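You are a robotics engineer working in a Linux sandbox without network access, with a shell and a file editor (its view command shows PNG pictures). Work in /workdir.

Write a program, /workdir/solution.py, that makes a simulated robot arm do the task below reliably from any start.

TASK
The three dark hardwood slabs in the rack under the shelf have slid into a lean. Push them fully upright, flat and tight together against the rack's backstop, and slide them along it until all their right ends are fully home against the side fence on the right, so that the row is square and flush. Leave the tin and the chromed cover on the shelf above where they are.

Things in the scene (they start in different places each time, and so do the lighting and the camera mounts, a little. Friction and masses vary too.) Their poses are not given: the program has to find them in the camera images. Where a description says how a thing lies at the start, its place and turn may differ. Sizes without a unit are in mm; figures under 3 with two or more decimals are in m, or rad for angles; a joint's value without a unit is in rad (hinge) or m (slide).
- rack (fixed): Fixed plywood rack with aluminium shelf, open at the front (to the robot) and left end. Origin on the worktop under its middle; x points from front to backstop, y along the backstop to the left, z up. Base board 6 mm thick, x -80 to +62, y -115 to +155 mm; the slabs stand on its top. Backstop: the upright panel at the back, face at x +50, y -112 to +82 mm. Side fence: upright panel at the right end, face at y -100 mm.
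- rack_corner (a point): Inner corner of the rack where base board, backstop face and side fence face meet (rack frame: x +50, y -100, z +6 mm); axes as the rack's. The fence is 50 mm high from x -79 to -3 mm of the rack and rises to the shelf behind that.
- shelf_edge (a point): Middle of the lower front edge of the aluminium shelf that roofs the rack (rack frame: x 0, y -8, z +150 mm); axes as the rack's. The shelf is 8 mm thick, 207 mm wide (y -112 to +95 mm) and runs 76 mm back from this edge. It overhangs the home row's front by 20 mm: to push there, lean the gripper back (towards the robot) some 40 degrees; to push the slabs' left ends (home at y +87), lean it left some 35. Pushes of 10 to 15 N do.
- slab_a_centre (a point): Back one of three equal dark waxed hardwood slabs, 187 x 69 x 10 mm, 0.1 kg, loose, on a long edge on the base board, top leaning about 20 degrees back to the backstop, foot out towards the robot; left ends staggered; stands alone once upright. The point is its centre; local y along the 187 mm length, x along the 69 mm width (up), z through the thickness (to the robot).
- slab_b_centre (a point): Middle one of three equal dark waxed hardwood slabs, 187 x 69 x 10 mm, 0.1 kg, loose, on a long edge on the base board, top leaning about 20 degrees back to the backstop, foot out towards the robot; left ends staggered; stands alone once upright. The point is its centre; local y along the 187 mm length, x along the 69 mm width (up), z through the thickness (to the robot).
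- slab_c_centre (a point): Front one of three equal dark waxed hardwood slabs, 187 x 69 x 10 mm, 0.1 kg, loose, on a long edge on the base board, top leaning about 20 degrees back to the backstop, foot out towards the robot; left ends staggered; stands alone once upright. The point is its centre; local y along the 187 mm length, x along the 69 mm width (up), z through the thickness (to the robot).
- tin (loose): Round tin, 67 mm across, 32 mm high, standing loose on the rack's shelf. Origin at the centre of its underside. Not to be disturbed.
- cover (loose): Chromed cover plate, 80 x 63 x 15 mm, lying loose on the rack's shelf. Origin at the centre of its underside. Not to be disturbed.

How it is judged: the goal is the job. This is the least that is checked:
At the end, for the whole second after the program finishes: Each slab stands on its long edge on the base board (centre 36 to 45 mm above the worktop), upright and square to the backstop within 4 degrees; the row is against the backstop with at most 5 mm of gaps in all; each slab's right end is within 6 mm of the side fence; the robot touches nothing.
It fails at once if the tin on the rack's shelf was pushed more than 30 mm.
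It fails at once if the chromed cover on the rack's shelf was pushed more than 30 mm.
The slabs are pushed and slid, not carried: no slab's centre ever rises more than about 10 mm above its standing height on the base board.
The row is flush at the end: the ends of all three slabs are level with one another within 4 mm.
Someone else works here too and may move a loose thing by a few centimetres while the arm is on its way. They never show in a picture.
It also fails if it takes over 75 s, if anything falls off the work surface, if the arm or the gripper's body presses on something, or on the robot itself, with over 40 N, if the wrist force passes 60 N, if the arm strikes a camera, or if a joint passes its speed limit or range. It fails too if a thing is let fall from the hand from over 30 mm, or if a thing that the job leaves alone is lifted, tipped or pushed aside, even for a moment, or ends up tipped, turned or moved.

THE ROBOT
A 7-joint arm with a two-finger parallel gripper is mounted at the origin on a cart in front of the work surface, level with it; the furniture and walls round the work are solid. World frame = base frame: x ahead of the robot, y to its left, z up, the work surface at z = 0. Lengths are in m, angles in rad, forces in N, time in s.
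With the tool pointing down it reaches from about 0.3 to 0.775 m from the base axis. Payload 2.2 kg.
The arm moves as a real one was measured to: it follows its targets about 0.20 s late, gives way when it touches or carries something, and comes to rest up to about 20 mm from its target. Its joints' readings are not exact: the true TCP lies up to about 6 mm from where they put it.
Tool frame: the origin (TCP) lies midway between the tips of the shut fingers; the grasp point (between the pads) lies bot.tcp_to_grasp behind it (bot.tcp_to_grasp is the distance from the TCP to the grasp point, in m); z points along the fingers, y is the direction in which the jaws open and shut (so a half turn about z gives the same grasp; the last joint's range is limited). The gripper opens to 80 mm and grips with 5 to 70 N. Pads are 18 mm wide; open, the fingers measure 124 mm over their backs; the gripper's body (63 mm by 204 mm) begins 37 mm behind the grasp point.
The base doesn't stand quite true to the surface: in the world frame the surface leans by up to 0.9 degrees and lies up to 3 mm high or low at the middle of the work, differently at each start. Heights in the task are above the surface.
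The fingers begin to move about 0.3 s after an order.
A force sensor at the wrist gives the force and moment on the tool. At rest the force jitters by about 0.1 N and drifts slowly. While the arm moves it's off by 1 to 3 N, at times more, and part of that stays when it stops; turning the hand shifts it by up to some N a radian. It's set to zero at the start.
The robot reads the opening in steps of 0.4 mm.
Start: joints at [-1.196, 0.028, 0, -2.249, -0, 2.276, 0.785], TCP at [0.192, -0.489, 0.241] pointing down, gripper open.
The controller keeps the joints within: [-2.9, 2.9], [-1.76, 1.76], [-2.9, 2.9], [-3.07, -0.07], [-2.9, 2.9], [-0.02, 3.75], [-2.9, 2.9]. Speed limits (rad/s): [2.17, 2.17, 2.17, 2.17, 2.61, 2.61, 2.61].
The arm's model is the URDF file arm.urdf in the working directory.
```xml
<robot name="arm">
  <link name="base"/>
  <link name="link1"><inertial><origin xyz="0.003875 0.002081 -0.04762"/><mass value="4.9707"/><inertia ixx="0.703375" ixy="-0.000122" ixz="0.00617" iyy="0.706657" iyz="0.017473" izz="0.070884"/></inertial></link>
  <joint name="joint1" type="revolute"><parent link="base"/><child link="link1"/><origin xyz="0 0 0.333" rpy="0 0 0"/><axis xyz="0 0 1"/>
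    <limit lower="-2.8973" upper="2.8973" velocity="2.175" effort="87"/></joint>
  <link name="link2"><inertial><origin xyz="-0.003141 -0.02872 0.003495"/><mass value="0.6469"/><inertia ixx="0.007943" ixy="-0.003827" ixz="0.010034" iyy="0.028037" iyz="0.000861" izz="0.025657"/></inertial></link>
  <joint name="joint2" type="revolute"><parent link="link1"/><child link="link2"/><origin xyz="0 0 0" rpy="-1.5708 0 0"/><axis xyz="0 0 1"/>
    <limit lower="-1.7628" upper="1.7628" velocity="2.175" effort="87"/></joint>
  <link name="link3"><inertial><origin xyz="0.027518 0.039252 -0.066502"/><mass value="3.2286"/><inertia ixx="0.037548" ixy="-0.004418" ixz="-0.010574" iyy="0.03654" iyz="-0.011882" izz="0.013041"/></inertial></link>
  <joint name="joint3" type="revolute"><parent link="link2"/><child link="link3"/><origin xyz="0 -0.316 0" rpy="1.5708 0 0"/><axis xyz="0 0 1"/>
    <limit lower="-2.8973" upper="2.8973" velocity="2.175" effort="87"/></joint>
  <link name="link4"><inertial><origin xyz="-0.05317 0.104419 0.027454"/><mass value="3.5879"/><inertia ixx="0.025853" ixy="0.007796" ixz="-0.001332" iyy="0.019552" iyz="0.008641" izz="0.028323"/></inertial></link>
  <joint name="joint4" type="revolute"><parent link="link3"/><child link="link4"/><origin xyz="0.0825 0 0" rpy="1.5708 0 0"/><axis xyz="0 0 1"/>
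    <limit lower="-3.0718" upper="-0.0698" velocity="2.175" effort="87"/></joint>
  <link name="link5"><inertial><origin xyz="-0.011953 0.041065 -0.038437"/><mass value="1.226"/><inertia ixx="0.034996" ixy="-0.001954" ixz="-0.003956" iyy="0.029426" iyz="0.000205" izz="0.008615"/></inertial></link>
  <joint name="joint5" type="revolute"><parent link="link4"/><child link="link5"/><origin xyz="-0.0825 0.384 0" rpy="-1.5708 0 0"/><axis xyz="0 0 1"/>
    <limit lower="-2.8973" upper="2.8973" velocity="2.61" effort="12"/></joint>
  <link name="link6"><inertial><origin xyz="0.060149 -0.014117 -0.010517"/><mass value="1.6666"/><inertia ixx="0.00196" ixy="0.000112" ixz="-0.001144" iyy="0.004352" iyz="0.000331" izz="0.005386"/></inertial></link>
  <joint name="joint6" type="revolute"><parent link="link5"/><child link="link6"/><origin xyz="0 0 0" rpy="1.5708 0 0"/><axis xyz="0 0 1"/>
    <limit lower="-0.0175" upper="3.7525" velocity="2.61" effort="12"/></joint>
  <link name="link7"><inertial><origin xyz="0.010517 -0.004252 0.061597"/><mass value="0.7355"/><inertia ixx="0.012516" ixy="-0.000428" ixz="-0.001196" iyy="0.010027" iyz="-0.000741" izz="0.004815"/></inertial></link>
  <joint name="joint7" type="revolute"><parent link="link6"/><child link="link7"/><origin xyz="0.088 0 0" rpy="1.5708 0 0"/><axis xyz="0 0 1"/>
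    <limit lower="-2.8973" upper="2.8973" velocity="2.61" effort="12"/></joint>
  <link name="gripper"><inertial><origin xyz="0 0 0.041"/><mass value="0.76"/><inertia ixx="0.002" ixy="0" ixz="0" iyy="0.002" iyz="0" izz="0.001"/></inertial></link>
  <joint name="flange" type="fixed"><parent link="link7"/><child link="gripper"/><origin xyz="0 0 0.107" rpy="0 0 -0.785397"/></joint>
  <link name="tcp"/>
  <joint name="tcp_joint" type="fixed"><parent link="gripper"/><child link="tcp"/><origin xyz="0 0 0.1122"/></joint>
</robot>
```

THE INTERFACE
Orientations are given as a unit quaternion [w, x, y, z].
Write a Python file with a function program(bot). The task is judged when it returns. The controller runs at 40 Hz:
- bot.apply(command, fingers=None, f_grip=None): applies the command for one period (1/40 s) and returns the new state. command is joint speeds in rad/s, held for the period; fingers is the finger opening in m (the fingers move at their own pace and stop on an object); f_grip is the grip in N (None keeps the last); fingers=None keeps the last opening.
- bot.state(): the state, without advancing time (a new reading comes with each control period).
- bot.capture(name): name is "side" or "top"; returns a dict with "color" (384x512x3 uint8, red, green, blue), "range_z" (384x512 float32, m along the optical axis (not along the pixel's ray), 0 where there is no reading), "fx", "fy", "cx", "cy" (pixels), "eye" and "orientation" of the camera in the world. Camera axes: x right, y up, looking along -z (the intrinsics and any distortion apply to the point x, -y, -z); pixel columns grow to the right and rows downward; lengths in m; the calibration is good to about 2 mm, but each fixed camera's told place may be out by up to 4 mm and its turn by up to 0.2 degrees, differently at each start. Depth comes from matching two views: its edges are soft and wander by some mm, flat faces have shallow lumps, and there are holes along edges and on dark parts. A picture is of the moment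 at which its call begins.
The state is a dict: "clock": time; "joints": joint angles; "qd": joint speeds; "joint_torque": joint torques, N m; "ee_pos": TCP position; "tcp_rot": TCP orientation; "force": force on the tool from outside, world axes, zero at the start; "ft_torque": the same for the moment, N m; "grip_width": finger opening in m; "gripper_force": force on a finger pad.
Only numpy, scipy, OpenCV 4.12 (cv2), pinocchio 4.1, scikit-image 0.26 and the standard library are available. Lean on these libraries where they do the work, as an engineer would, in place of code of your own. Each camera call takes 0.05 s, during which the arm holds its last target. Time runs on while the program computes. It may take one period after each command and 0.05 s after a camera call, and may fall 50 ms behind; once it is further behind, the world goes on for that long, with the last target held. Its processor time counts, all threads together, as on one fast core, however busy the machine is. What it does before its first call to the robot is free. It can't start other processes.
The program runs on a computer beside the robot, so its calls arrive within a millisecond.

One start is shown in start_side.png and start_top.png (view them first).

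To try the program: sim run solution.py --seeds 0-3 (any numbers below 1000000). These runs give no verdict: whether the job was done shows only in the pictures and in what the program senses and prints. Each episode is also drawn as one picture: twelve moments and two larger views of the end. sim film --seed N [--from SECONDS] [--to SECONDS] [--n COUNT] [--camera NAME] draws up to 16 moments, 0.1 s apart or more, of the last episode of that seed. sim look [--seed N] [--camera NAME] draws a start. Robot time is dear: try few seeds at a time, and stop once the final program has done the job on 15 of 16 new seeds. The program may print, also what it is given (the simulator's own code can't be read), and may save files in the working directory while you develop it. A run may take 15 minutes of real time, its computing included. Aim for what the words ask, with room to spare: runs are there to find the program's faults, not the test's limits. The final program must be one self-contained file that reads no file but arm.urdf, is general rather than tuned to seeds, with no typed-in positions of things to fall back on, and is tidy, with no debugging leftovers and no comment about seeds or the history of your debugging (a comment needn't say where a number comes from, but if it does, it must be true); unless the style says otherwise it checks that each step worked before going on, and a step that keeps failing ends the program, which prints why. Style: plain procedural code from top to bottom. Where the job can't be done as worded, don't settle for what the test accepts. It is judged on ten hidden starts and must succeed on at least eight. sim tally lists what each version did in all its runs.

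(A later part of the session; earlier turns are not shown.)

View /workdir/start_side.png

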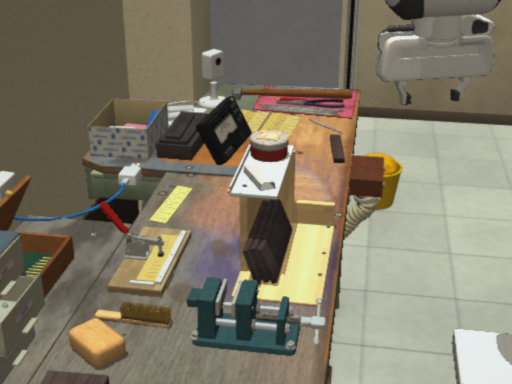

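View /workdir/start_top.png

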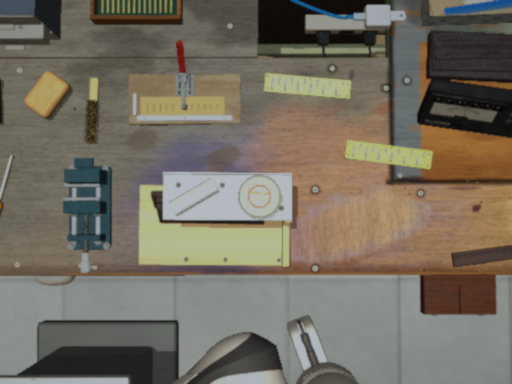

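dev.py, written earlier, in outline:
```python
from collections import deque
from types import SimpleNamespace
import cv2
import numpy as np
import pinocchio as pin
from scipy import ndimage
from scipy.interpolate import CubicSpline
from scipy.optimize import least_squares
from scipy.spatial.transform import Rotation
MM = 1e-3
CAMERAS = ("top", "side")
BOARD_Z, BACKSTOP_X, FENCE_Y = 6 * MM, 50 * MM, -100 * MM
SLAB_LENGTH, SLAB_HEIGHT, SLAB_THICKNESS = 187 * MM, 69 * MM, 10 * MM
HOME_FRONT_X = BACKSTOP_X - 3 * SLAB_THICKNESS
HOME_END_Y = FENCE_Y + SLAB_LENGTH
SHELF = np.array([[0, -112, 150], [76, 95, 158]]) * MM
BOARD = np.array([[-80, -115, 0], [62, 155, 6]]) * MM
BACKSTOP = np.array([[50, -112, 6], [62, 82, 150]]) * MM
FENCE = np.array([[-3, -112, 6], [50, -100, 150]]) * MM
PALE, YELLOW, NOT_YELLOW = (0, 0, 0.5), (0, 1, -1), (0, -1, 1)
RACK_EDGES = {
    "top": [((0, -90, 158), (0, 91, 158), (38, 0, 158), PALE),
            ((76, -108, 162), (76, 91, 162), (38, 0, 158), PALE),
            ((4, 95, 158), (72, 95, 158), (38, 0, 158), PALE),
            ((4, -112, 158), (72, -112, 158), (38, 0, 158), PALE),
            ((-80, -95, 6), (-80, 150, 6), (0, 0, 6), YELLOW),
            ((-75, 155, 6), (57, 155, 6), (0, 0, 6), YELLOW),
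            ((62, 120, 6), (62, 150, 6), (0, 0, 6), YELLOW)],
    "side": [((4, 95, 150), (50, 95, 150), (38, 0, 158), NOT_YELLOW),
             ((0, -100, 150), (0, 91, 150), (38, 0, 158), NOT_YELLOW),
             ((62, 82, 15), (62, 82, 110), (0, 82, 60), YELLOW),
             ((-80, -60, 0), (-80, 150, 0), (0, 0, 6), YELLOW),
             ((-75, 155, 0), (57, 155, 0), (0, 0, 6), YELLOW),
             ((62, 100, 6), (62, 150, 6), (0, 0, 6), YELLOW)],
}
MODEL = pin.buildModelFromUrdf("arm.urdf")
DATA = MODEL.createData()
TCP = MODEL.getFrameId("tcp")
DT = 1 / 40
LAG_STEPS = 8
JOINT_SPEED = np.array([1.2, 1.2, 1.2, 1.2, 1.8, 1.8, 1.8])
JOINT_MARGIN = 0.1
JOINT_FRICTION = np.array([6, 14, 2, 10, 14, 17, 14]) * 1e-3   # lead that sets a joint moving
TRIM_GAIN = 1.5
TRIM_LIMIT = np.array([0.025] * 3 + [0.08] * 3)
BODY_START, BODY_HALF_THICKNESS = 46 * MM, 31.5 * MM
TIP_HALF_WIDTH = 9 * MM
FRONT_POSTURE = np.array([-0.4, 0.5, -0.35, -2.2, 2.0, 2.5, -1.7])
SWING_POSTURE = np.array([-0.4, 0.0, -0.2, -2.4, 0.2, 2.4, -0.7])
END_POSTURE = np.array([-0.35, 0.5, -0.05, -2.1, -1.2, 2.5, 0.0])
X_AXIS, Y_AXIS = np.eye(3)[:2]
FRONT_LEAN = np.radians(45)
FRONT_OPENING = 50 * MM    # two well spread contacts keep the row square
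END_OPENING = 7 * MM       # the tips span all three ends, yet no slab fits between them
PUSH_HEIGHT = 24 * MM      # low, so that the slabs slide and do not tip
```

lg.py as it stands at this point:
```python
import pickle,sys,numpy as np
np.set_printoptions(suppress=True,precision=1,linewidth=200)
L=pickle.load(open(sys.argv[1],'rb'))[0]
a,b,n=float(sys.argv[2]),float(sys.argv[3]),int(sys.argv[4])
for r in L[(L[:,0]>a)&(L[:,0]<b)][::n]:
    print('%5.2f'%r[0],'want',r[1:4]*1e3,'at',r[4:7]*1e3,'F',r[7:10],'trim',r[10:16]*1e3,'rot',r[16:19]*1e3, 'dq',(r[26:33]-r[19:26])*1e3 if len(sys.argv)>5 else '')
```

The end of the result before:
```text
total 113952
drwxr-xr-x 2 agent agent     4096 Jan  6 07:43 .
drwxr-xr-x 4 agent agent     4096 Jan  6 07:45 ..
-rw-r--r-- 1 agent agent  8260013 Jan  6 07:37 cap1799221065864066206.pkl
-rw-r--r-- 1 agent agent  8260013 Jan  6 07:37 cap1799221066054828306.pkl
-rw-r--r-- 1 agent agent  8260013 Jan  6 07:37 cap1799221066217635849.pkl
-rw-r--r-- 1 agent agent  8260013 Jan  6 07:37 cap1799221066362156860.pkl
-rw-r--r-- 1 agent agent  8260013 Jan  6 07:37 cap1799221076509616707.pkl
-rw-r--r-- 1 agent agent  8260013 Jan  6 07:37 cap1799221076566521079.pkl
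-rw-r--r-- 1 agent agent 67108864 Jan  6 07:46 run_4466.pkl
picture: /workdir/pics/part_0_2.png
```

```bash
cd /workdir; rm data/run_*; sim run dev.py --seeds 3-5; ls data
```

```text
seed 3: ran (38.69 s, 0.62 s of it while the program computed)
  peaks (forces smoothed over 0.04 s; joint_speed as a share of its limit): {'wrist_N': 14.35, 'joint_speed': 0.64}
  printed:
      rack [ 453.5 -353.9   -0.2] [ 0.  -0.6  0.2]
      see 3.8 [116.8 105.  121.4  18.6   2.   -0. ] 0.009
      stop 10.2 [18.2 28.  21.9] [44.4 27.9 24. ] [-12.6   2.5   5.7]
      see 12.5 [116.1 109.2 120.4  -1.3   0.3   0.2] 0.003
      see 16.5 [117.2 109.5 120.   -0.2  -5.8   3.8] 0.01
      stance 144.9537980189539 [34. 27.] [38. 24.] 39.61043460796132
      stop 23.4 [39.7 95.4 23.4] [39.6 79.1 24. ] [-4.8 10.9  6. ]
      felt 24.610434607961313 88.30357611464288
      see 29.4 [81.6 81.  85.6 -1.8  2.8 -1.1] 0.021
      stop 34.8 [17.8 25.4 23.5] [41.1 25.  24. ] [-12.7   3.1   5.8]
      see 37.0 [81.7 81.  83.  -1.4  1.2 -0.4] 0.015
    Done: the row is upright, tight and home.
seed 4: ran (56.48 s, 0.31 s of it while the program computed)
  peaks (forces smoothed over 0.04 s; joint_speed as a share of its limit): {'wrist_N': 23.04, 'joint_speed': 0.64}
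  printed:
      rack [ 516.2 -378.7    0.5] [-0.2  0.3 -9.8]
      see 3.8 [116.7 119.8 127.2  22.   -1.    0. ] 0.034
      stop 10.0 [19.6 33.3 22.1] [42.5 33.7 24. ] [-12.7   1.5   3.8]
      see 12.3 [114.4 119.5 124.6  -2.7   2.    0.6] 0.051
      see 16.3 [114.2 118.5 122.6  -1.6   3.9  -2. ] 0.0
      stance 147.57205193387534 [38. 24.] [38. 24.] 40.948051969787564
      stop 24.6 [42.3 91.  26.1] [40.9 71.4 24. ] [-2.1 10.9  4.8]
      felt 25.948051969787564 83.89777338070606
      see 30.8 [79.1 88.  93.  -5.3  6.9  1.2] 0.063
      stop 36.1 [19.5 25.5 23.7] [39.7 25.  24. ] [-12.7   3.    5.4]
      see 38.3 [82.3 88.  91.5 -4.1  4.1  0.3] 0.068
      stop 43.9 [19.6 25.3 23.9] [45.2 25.  24. ] [-16.9   3.7   7.6]
      see 46.3 [82.1 88.  91.4 -4.2  4.1  0.3] 0.092
      stop 52.4 [19.7 25.2 24. ] [50.5 25.  24. ] [-20.9   4.    9.1]
      see 54.9 [82.3 87.8 91.5 -4.1  4.   0.3] 0.066
    Stopped: the slabs will not stand up against the backstop.
seed 5: ran (39.66 s, 0.33 s of it while the program computed)
  peaks (forces smoothed over 0.04 s; joint_speed as a share of its limit): {'wrist_N': 13.71, 'joint_speed': 0.64}
  printed:
      rack [ 486.5 -344.5    0.5] [ 0.3  0.1 -5.8]
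      see 3.8 [116.7 132.2 132.9  20.6   0.2   0. ] 0.02
      stop 10.2 [18.1 39.1 22.7] [43.9 39.4 24. ] [-12.2   1.8   4.2]
      see 12.6 [114.9 132.2 131.1  -1.9   0.7   0.5] 0.018
      see 16.5 [115.8 131.7 129.6  -1.7   4.3  -2.1] 0.0
      stance 156.688425588929 [28.  31.5] [38. 24.] 39.4250110557833
      stop 24.1 [39.9 93.1 24. ] [39.4 75.7 24. ] [-6.7 10.3  4.4]
      felt 24.425011055783305 86.05341485181987
      see 30.2 [90.8 87.9 91.7 -3.3  7.1 -2.1] 0.093
      stop 35.8 [18.  24.4 23.5] [40.7 25.  24. ] [-12.7   2.5   5.4]
      see 38.1 [89.9 86.3 88.8 -2.2  1.4  0.3] 0.08
    Done: the row is upright, tight and home.
seed 3 drawn, picture: /workdir/pics/film_11_3.png
seed 4 drawn, picture: /workdir/pics/film_11_4.png
seed 5 drawn, picture: /workdir/pics/film_11_5.png
3 run
cap1799221065864066206.pkl
cap1799221066054828306.pkl
cap1799221066217635849.pkl
cap1799221066362156860.pkl
cap1799221076509616707.pkl
cap1799221076566521079.pkl
run_4534.pkl
run_4865.pkl
run_5161.pkl
```

```bash
cd /workdir; cat > v5.py <<'E'
import pickle,glob,sys
from dev import *
np.set_printoptions(suppress=True,precision=1,linewidth=170)
def load(f):
    L,PICS,H,sh=pickle.load(open(f,'rb'))
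    for P in PICS:
        for p in P.values():
            p['color']=p['color'].astype(np.float32);p['range_z']=p['range_z'].astype(np.float32);p['cloud']=point_cloud(p)
    return L,PICS,pin.SE3(H),sh
def show(pic,rack,sh,row,S=7,w=48,h=70,mode=0):
    c=pic['color'][...,::-1]
    if mode==1:c=np.dstack([np.clip((pic['color']@YELLOW)*3+30,0,255)]*3)
    im=cv2.resize(c.astype(np.uint8),None,fx=S,fy=S,interpolation=cv2.INTER_CUBIC)
    if mode==0:im=(255*(im/255.)**.6).astype(np.uint8)
    if row is not None:
      for V,col in [(box_corners(b),(0,0,255)) for b in(SHELF,BOARD,BACKSTOP)]+[(c,(0,255,0)) for c in slab_corners(row)]:
        p=(project(pic,to_world(rack,V))+sh+.5)*S-.5
        cv2.polylines(im,[cv2.convexHull(np.round(p*16).astype(np.int32))],True,col,1,cv2.LINE_AA,4)
    c=project(pic,to_world(rack,np.array([.015,.04,.055])))*S
    return cv2.getRectSubPix(im,(2*w*S,2*h*S),tuple(map(float,c)))
HOME=np.array([.087,.087,.087,0,0,0])
if __name__=='__main__':
    ims=[]
    for f in sys.argv[1:]:
        L,PICS,rack,sh=load(f);p=PICS[-1]['side']
        ims.append(np.vstack([show(p,rack,sh['side'],None),show(p,rack,sh['side'],HOME,mode=1)]))
    cv2.imwrite('a.png',np.hstack(ims))
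E
python v5.py data/run_*; python lg.py data/run_4865.pkl 17 26.5 6
```

View /workdir/a.png

```text
17.01 want [ 32.7 168.2 110.5] at [ 24.6 185.  131.7] F [0.6 1.1 3. ] trim [ 1.1 -1.1  3.  -5.5 -0.8  0.7] rot [54.6 10.1  3.3] dq 
17.16 want [ 38.2 158.7  97.8] at [ 28.1 173.2 117.9] F [ 1.5 -0.6  1.6] trim [ 1.2 -1.3  2.8 -5.1 -0.2  0.9] rot [49.8  9.5  5.4] dq 
17.31 want [ 39.4 156.7  94.7] at [ 32.9 159.4 103. ] F [-0.  -2.2  2.2] trim [ 1.5 -1.4  2.5 -4.5  0.4  1.4] rot [21.1  6.4  8.7] dq 
17.46 want [ 39.4 156.7  91.1] at [ 36.4 152.7  93.9] F [-0.3 -1.4  0.6] trim [ 1.8 -1.3  2.4 -4.   0.8  2. ] rot [ 5.7  4.2 10.3] dq 
17.61 want [ 39.4 156.7  83.5] at [ 39.3 154.8  90.3] F [-0.7 -0.9  0.9] trim [ 1.9 -1.   2.5 -3.7  1.1  2.6] rot [0.6 6.1 5.6] dq 
17.76 want [ 39.4 156.7  73.1] at [ 40.3 159.1  85.9] F [-0.  -0.3 -0. ] trim [ 1.8 -1.   2.5 -3.8  1.5  2.8] rot [-3.7  3.4 -2.6] dq 
17.91 want [ 39.4 156.7  61.3] at [ 40.  161.3  77.7] F [ 0.3 -1.   1.2] trim [ 1.8 -1.3  2.4 -4.2  1.5  2.4] rot [-6.9 -0.7 -8.6] dq 
18.06 want [ 39.4 156.7  49.7] at [ 39.3 161.3  66.1] F [ 0.1 -0.5  1.5] trim [ 1.8 -1.6  2.2 -4.7  1.4  1.7] rot [-8.7 -2.6 -9.7] dq 
18.21 want [ 39.4 156.7  40.1] at [ 38.7 160.6  53.6] F [-0.9 -1.3  1.3] trim [ 1.8 -1.9  2.  -5.3  1.2  1.1] rot [-9.6 -3.9 -9. ] dq 
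18.36 want [ 39.4 156.7  33.7] at [ 38.7 160.3  42.6] F [-0.8 -0.   0.7] trim [ 1.9 -2.1  1.9 -6.   0.9  0.5] rot [-9.9 -4.9 -7.9] dq 
18.51 want [ 39.4 156.7  31.5] at [ 39.1 160.2  34.6] F [ 0.4 -1.7  0.6] trim [ 1.9 -2.4  1.9 -6.6  0.6  0. ] rot [-9.6 -5.3 -7. ] dq 
18.66 want [ 39.4 156.7  31.5] at [ 39.8 159.9  30.7] F [-0.3 -1.   0.5] trim [ 1.9 -3.1  2.  -8.7 -0.6 -1.5] rot [-8.7 -5.2 -6. ] dq 
18.81 want [ 39.4 156.7  31.5] at [ 40.6 159.2  30.4] F [ 0.  -0.7  1.1] trim [  1.8  -3.8   2.2 -10.5  -1.6  -2.7] rot [-6.7 -3.5 -4.8] dq 
18.96 want [ 39.4 156.7  31.5] at [ 41.  158.4  30.8] F [-0.1 -0.2  1.1] trim [  1.4  -4.3   2.4 -11.8  -2.2  -3.7] rot [-4.9 -1.6 -3.7] dq 
19.11 want [ 39.4 156.7  31.5] at [ 41.  157.8  30.8] F [ 0.1 -0.8  1. ] trim [  1.1  -4.6   2.6 -12.8  -2.5  -4.4] rot [-3.5 -1.  -2.8] dq 
19.26 want [ 39.4 155.7  31.4] at [ 40.9 157.4  30.8] F [ 0.1 -0.4  0.1] trim [  0.7  -4.8   2.7 -13.5  -2.7  -5. ] rot [-5.3 -0.6 -2.5] dq 
19.41 want [ 39.4 152.7  31. ] at [ 40.8 156.1  31. ] F [ 0.3 -0.1  0.4] trim [  0.4  -4.8   2.9 -13.9  -2.8  -5.6] rot [-10.6  -0.   -2.5] dq 
19.56 want [ 39.4 149.7  30.6] at [ 39.7 152.2  30.2] F [ 0.5 -0.1  0.1] trim [  0.2  -4.8   3.  -14.1  -2.8  -6.1] rot [-11.7  -1.   -1.2] dq 
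19.71 want [ 39.4 146.7  30.3] at [ 37.4 147.2  28.8] F [ 0.4  0.4 -0.4] trim [  0.4  -4.8   3.3 -14.3  -3.4  -6. ] rot [-9.6 -5.1  2.8] dq 
19.86 want [ 39.4 143.7  29.9] at [ 36.4 143.6  28.7] F [ 0.  -0.1  0.1] trim [  0.9  -4.8   3.7 -14.1  -4.7  -5.2] rot [-9.  -6.   4.1] dq 
20.01 want [ 39.4 140.7  29.5] at [ 36.2 141.1  29. ] F [ 0.2 -0.4 -0.4] trim [  1.6  -4.8   4.  -13.9  -6.   -4.3] rot [-9.5 -5.   3.5] dq 
20.16 want [ 39.4 137.7  29.2] at [ 36.4 139.2  29. ] F [-0.2  0.5 -0.1] trim [  2.3  -4.8   4.2 -13.9  -7.1  -3.6] rot [-10.7  -4.1   2.5] dq 
20.31 want [ 39.4 134.7  28.8] at [ 36.8 136.9  28.9] F [-0.4  0.9 -0.1] trim [  3.   -4.8   4.3 -14.1  -7.9  -3.1] rot [-11.   -3.3   1.9] dq 
20.46 want [ 39.4 131.7  28.4] at [ 37.3 134.   28.7] F [ 0.1  0.7 -0.3] trim [  3.5  -4.8   4.4 -14.3  -8.6  -2.7] rot [-11.   -2.4   1.4] dq 
20.61 want [ 39.4 128.7  28. ] at [ 37.9 130.9  28.5] F [ 0.3  1.2 -0.1] trim [  3.9  -4.8   4.4 -14.5  -9.1  -2.4] rot [-10.9  -1.7   1.1] dq 
20.76 want [ 39.4 125.7  27.7] at [ 38.4 127.8  28.2] F [ 0.1  0.4 -0.2] trim [  4.2  -4.8   4.4 -14.6  -9.4  -2.2] rot [-10.8  -1.    0.8] dq 
20.91 want [ 39.4 122.7  27.3] at [ 39.  124.7  27.9] F [-0.1  0.3  0.8] trim [  4.4  -4.8   4.3 -14.8  -9.5  -2.1] rot [-10.5  -0.3   0.6] dq 
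21.06 want [ 39.4 119.7  26.9] at [ 39.3 122.3  27.7] F [0.2 0.8 0.6] trim [  4.5  -4.8   4.3 -14.9  -9.5  -2. ] rot [-10.9   0.3   0.1] dq 
21.21 want [ 39.4 116.7  26.6] at [ 39.5 120.   27.6] F [0.1 1.  1. ] trim [  4.5  -4.8   4.2 -15.1  -9.4  -2. ] rot [-10.8   0.6  -0.3] dq 
21.36 want [ 39.4 113.7  26.2] at [ 39.6 117.2  27.4] F [0.6 2.1 1.3] trim [  4.4  -4.8   4.  -15.2  -9.3  -2.1] rot [-10.6   0.8  -0.5] dq 
21.51 want [ 39.4 110.7  25.8] at [ 39.7 114.2  27.1] F [-0.3  1.2  0.6] trim [  4.4  -4.8   3.8 -15.3  -9.1  -2.2] rot [-10.5   1.   -0.4] dq 
21.66 want [ 39.4 107.7  25.4] at [ 39.7 111.1  26.7] F [-0.   0.8  0.9] trim [  4.3  -4.8   3.6 -15.4  -8.8  -2.2] rot [-10.4   1.   -0.3] dq 
21.81 want [ 39.4 104.7  25.1] at [ 39.7 108.2  26.2] F [0.1 1.9 0.9] trim [  4.3  -4.8   3.5 -15.5  -8.6  -2.3] rot [-10.4   0.9  -0.2] dq 
21.96 want [ 39.4 101.7  24.7] at [ 39.6 105.2  25.7] F [0.1 1.2 1.2] trim [  4.2  -4.8   3.3 -15.6  -8.4  -2.3] rot [-10.4   0.7  -0. ] dq 
22.11 want [39.4 98.7 24.3] at [ 39.6 102.3  25.2] F [-0.1  2.   0.8] trim [  4.2  -4.8   3.2 -15.6  -8.3  -2.3] rot [-10.4   0.5   0.1] dq 
22.26 want [39.4 95.7 24. ] at [39.5 99.3 24.7] F [-0.3  1.9  1.5] trim [  4.2  -4.8   3.1 -15.7  -8.2  -2.3] rot [-9.5  0.3  0.3] dq 
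22.41 want [39.4 92.7 24. ] at [39.3 96.  24.3] F [0.4 1.9 1.3] trim [  4.1  -4.8   3.1 -15.8  -8.1  -2.2] rot [-2.3  0.   0.9] dq 
22.56 want [39.4 89.8 24. ] at [39.3 93.9 24.2] F [-1.8  4.1  1.5] trim [  4.2  -4.8   3.  -15.9  -8.2  -1.8] rot [ 0.6 -0.2  1.3] dq 
22.71 want [39.4 87.1 24. ] at [39.5 93.9 24.2] F [-3.   4.6  1.9] trim [  4.2  -4.8   3.  -15.8  -8.2  -1.7] rot [ 1.  -0.3 -0.4] dq 
22.86 want [39.4 84.7 24. ] at [39.5 93.7 24.2] F [-3.7  6.3  2.5] trim [  4.2  -4.8   2.9 -15.5  -8.3  -1.8] rot [ 0.8  0.1 -0.6] dq 
23.01 want [39.4 82.6 24. ] at [39.6 93.7 24.2] F [-4.6  7.3  2.9] trim [  4.2  -4.8   2.9 -15.5  -8.2  -1.9] rot [ 0.5  0.4 -0.7] dq 
23.16 want [39.4 80.9 24. ] at [39.6 93.6 24.2] F [-5.5  8.1  3.3] trim [  4.2  -4.8   2.9 -15.5  -8.2  -1.9] rot [ 0.   0.8 -0.8] dq 
23.31 want [39.4 79.5 24. ] at [39.6 93.6 24.1] F [-6.   8.9  3.7] trim [  4.2  -4.8   2.9 -15.5  -8.2  -1.9] rot [-0.1  1.  -0.8] dq 
23.46 want [39.4 78.3 24. ] at [39.7 93.5 24.1] F [-6.1  9.4  4.2] trim [  4.2  -4.8   2.9 -15.5  -8.2  -1.9] rot [-0.3  1.2 -0.8] dq 
23.61 want [39.4 77.1 24. ] at [39.7 93.3 24.1] F [-5.9  9.1  3.5] trim [  4.2  -4.8   2.9 -15.5  -8.2  -1.9] rot [-1.   2.  -0.9] dq 
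23.76 want [39.4 75.9 24. ] at [39.9 93.2 24. ] F [-6.3 10.   4.1] trim [  4.2  -4.8   2.9 -15.5  -8.2  -1.9] rot [-2.   2.9 -1.3] dq 
23.91 want [39.4 75.7 24. ] at [39.9 93.1 24. ] F [-6.6 10.5  4.6] trim [  4.2  -4.8   2.9 -15.5  -8.2  -1.9] rot [-2.1  3.1 -1.3] dq 
24.06 want [39.4 75.7 24. ] at [39.9 93.1 24. ] F [-6.4 10.5  4.3] trim [  4.2  -4.8   2.9 -15.5  -8.2  -1.9] rot [-2.2  3.1 -1.3] dq 
24.21 want [39.4 77.  24. ] at [39.9 93.1 24. ] F [-6.5 10.2  4.6] trim [  4.2  -4.8   2.9 -15.5  -8.2  -1.9] rot [-2.2  3.2 -1.3] dq 
24.36 want [39.4 81.6 24. ] at [39.9 93.3 23.9] F [-4.4  7.4  3.7] trim [  4.2  -4.8   2.9 -15.5  -8.2  -1.9] rot [-2.4  3.1 -1.6] dq 
24.51 want [39.4 88.5 24. ] at [39.9 93.5 24. ] F [-3.9  5.7  2.2] trim [  4.2  -4.8   2.9 -15.5  -8.2  -1.9] rot [-2.4  5.1  0.7] dq 
24.66 want [39.4 95.9 24. ] at [40.  93.8 24. ] F [-2.7  2.5  1.1] trim [  4.2  -4.8   2.9 -15.5  -8.2  -1.9] rot [-1.7  9.8  6.9] dq 
24.81 want [ 39.4 101.9  24. ] at [39.8 94.6 24.1] F [-1.  -0.5 -0.3] trim [  4.2  -4.8   2.9 -15.5  -8.2  -1.9] rot [ 1.3 10.6 10.2] dq 
24.96 want [ 39.4 104.9  24. ] at [40.  96.4 24.2] F [-1.1 -0.8 -0.5] trim [  4.2  -4.8   2.9 -15.5  -8.2  -1.9] rot [ 4.9 10.7 11.3] dq 
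25.11 want [ 39.4 106.2  26.7] at [40.3 98.7 24.4] F [-0.9 -1.1 -0.5] trim [  4.1  -4.5   2.9 -15.2  -7.8  -1.4] rot [ 8.3 10.5 11.1] dq 
25.26 want [ 39.4 111.4  39.8] at [ 40.6 100.2  24.7] F [-2.  -1.2 -1.5] trim [  4.1  -4.1   2.9 -14.5  -7.1  -0.7] rot [11.2  8.7  9.1] dq 
25.41 want [ 39.4 119.1  59.5] at [ 41.8 103.7  30. ] F [-0.7  0.1 -0.7] trim [  4.   -3.7   3.1 -13.7  -6.6  -0. ] rot [12.3  6.6  9.8] dq 
25.56 want [ 39.4 126.9  79.2] at [ 48.7 112.4  48.3] F [ 1.3  0.6 -0.4] trim [  3.6  -3.3   3.6 -12.9  -5.9   0.4] rot [11.8 14.   4.1] dq 
25.71 want [ 39.4 132.1  92.3] at [ 52.1 122.1  72. ] F [1.5 0.4 0.9] trim [  2.9  -3.    4.1 -12.1  -4.9   0.6] rot [13.5 18.   1.1] dq 
25.86 want [ 39.1 134.1  95.8] at [ 51.1 129.3  90.5] F [1.1 0.4 1.1] trim [  2.   -2.8   4.2 -11.2  -3.6   0.6] rot [15.1 18.9 -0.7] dq 
26.01 want [ 34.6 147.4 106.2] at [ 47.7 132.7  98.4] F [ 0.9 -0.8 -0.3] trim [  1.3  -2.7   4.2 -10.2  -2.3   0.6] rot [24.7 17.2 -0.9] dq 
26.16 want [ 27.2 168.9 123.3] at [ 42.8 141.5 102.4] F [-1.3 -0.7 -0.2] trim [ 0.8 -2.6  4.  -9.6 -1.3  0.6] rot [30.5 11.2  2.7] dq 
26.31 want [ 21.3 186.2 137. ] at [ 37.7 160.9 114. ] F [ 0.4 -0.3 -0.5] trim [ 0.3 -2.3  4.3 -9.1 -0.7  0.8] rot [26.3  7.3  4.6] dq 
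26.46 want [ 20. 190. 140.] at [ 32.  182.1 131.1] F [ 1.3  1.3 -1.2] trim [-0.2 -2.1  4.6 -8.7 -0.4  1. ] rot [15.9  7.9  1.6] dq
```

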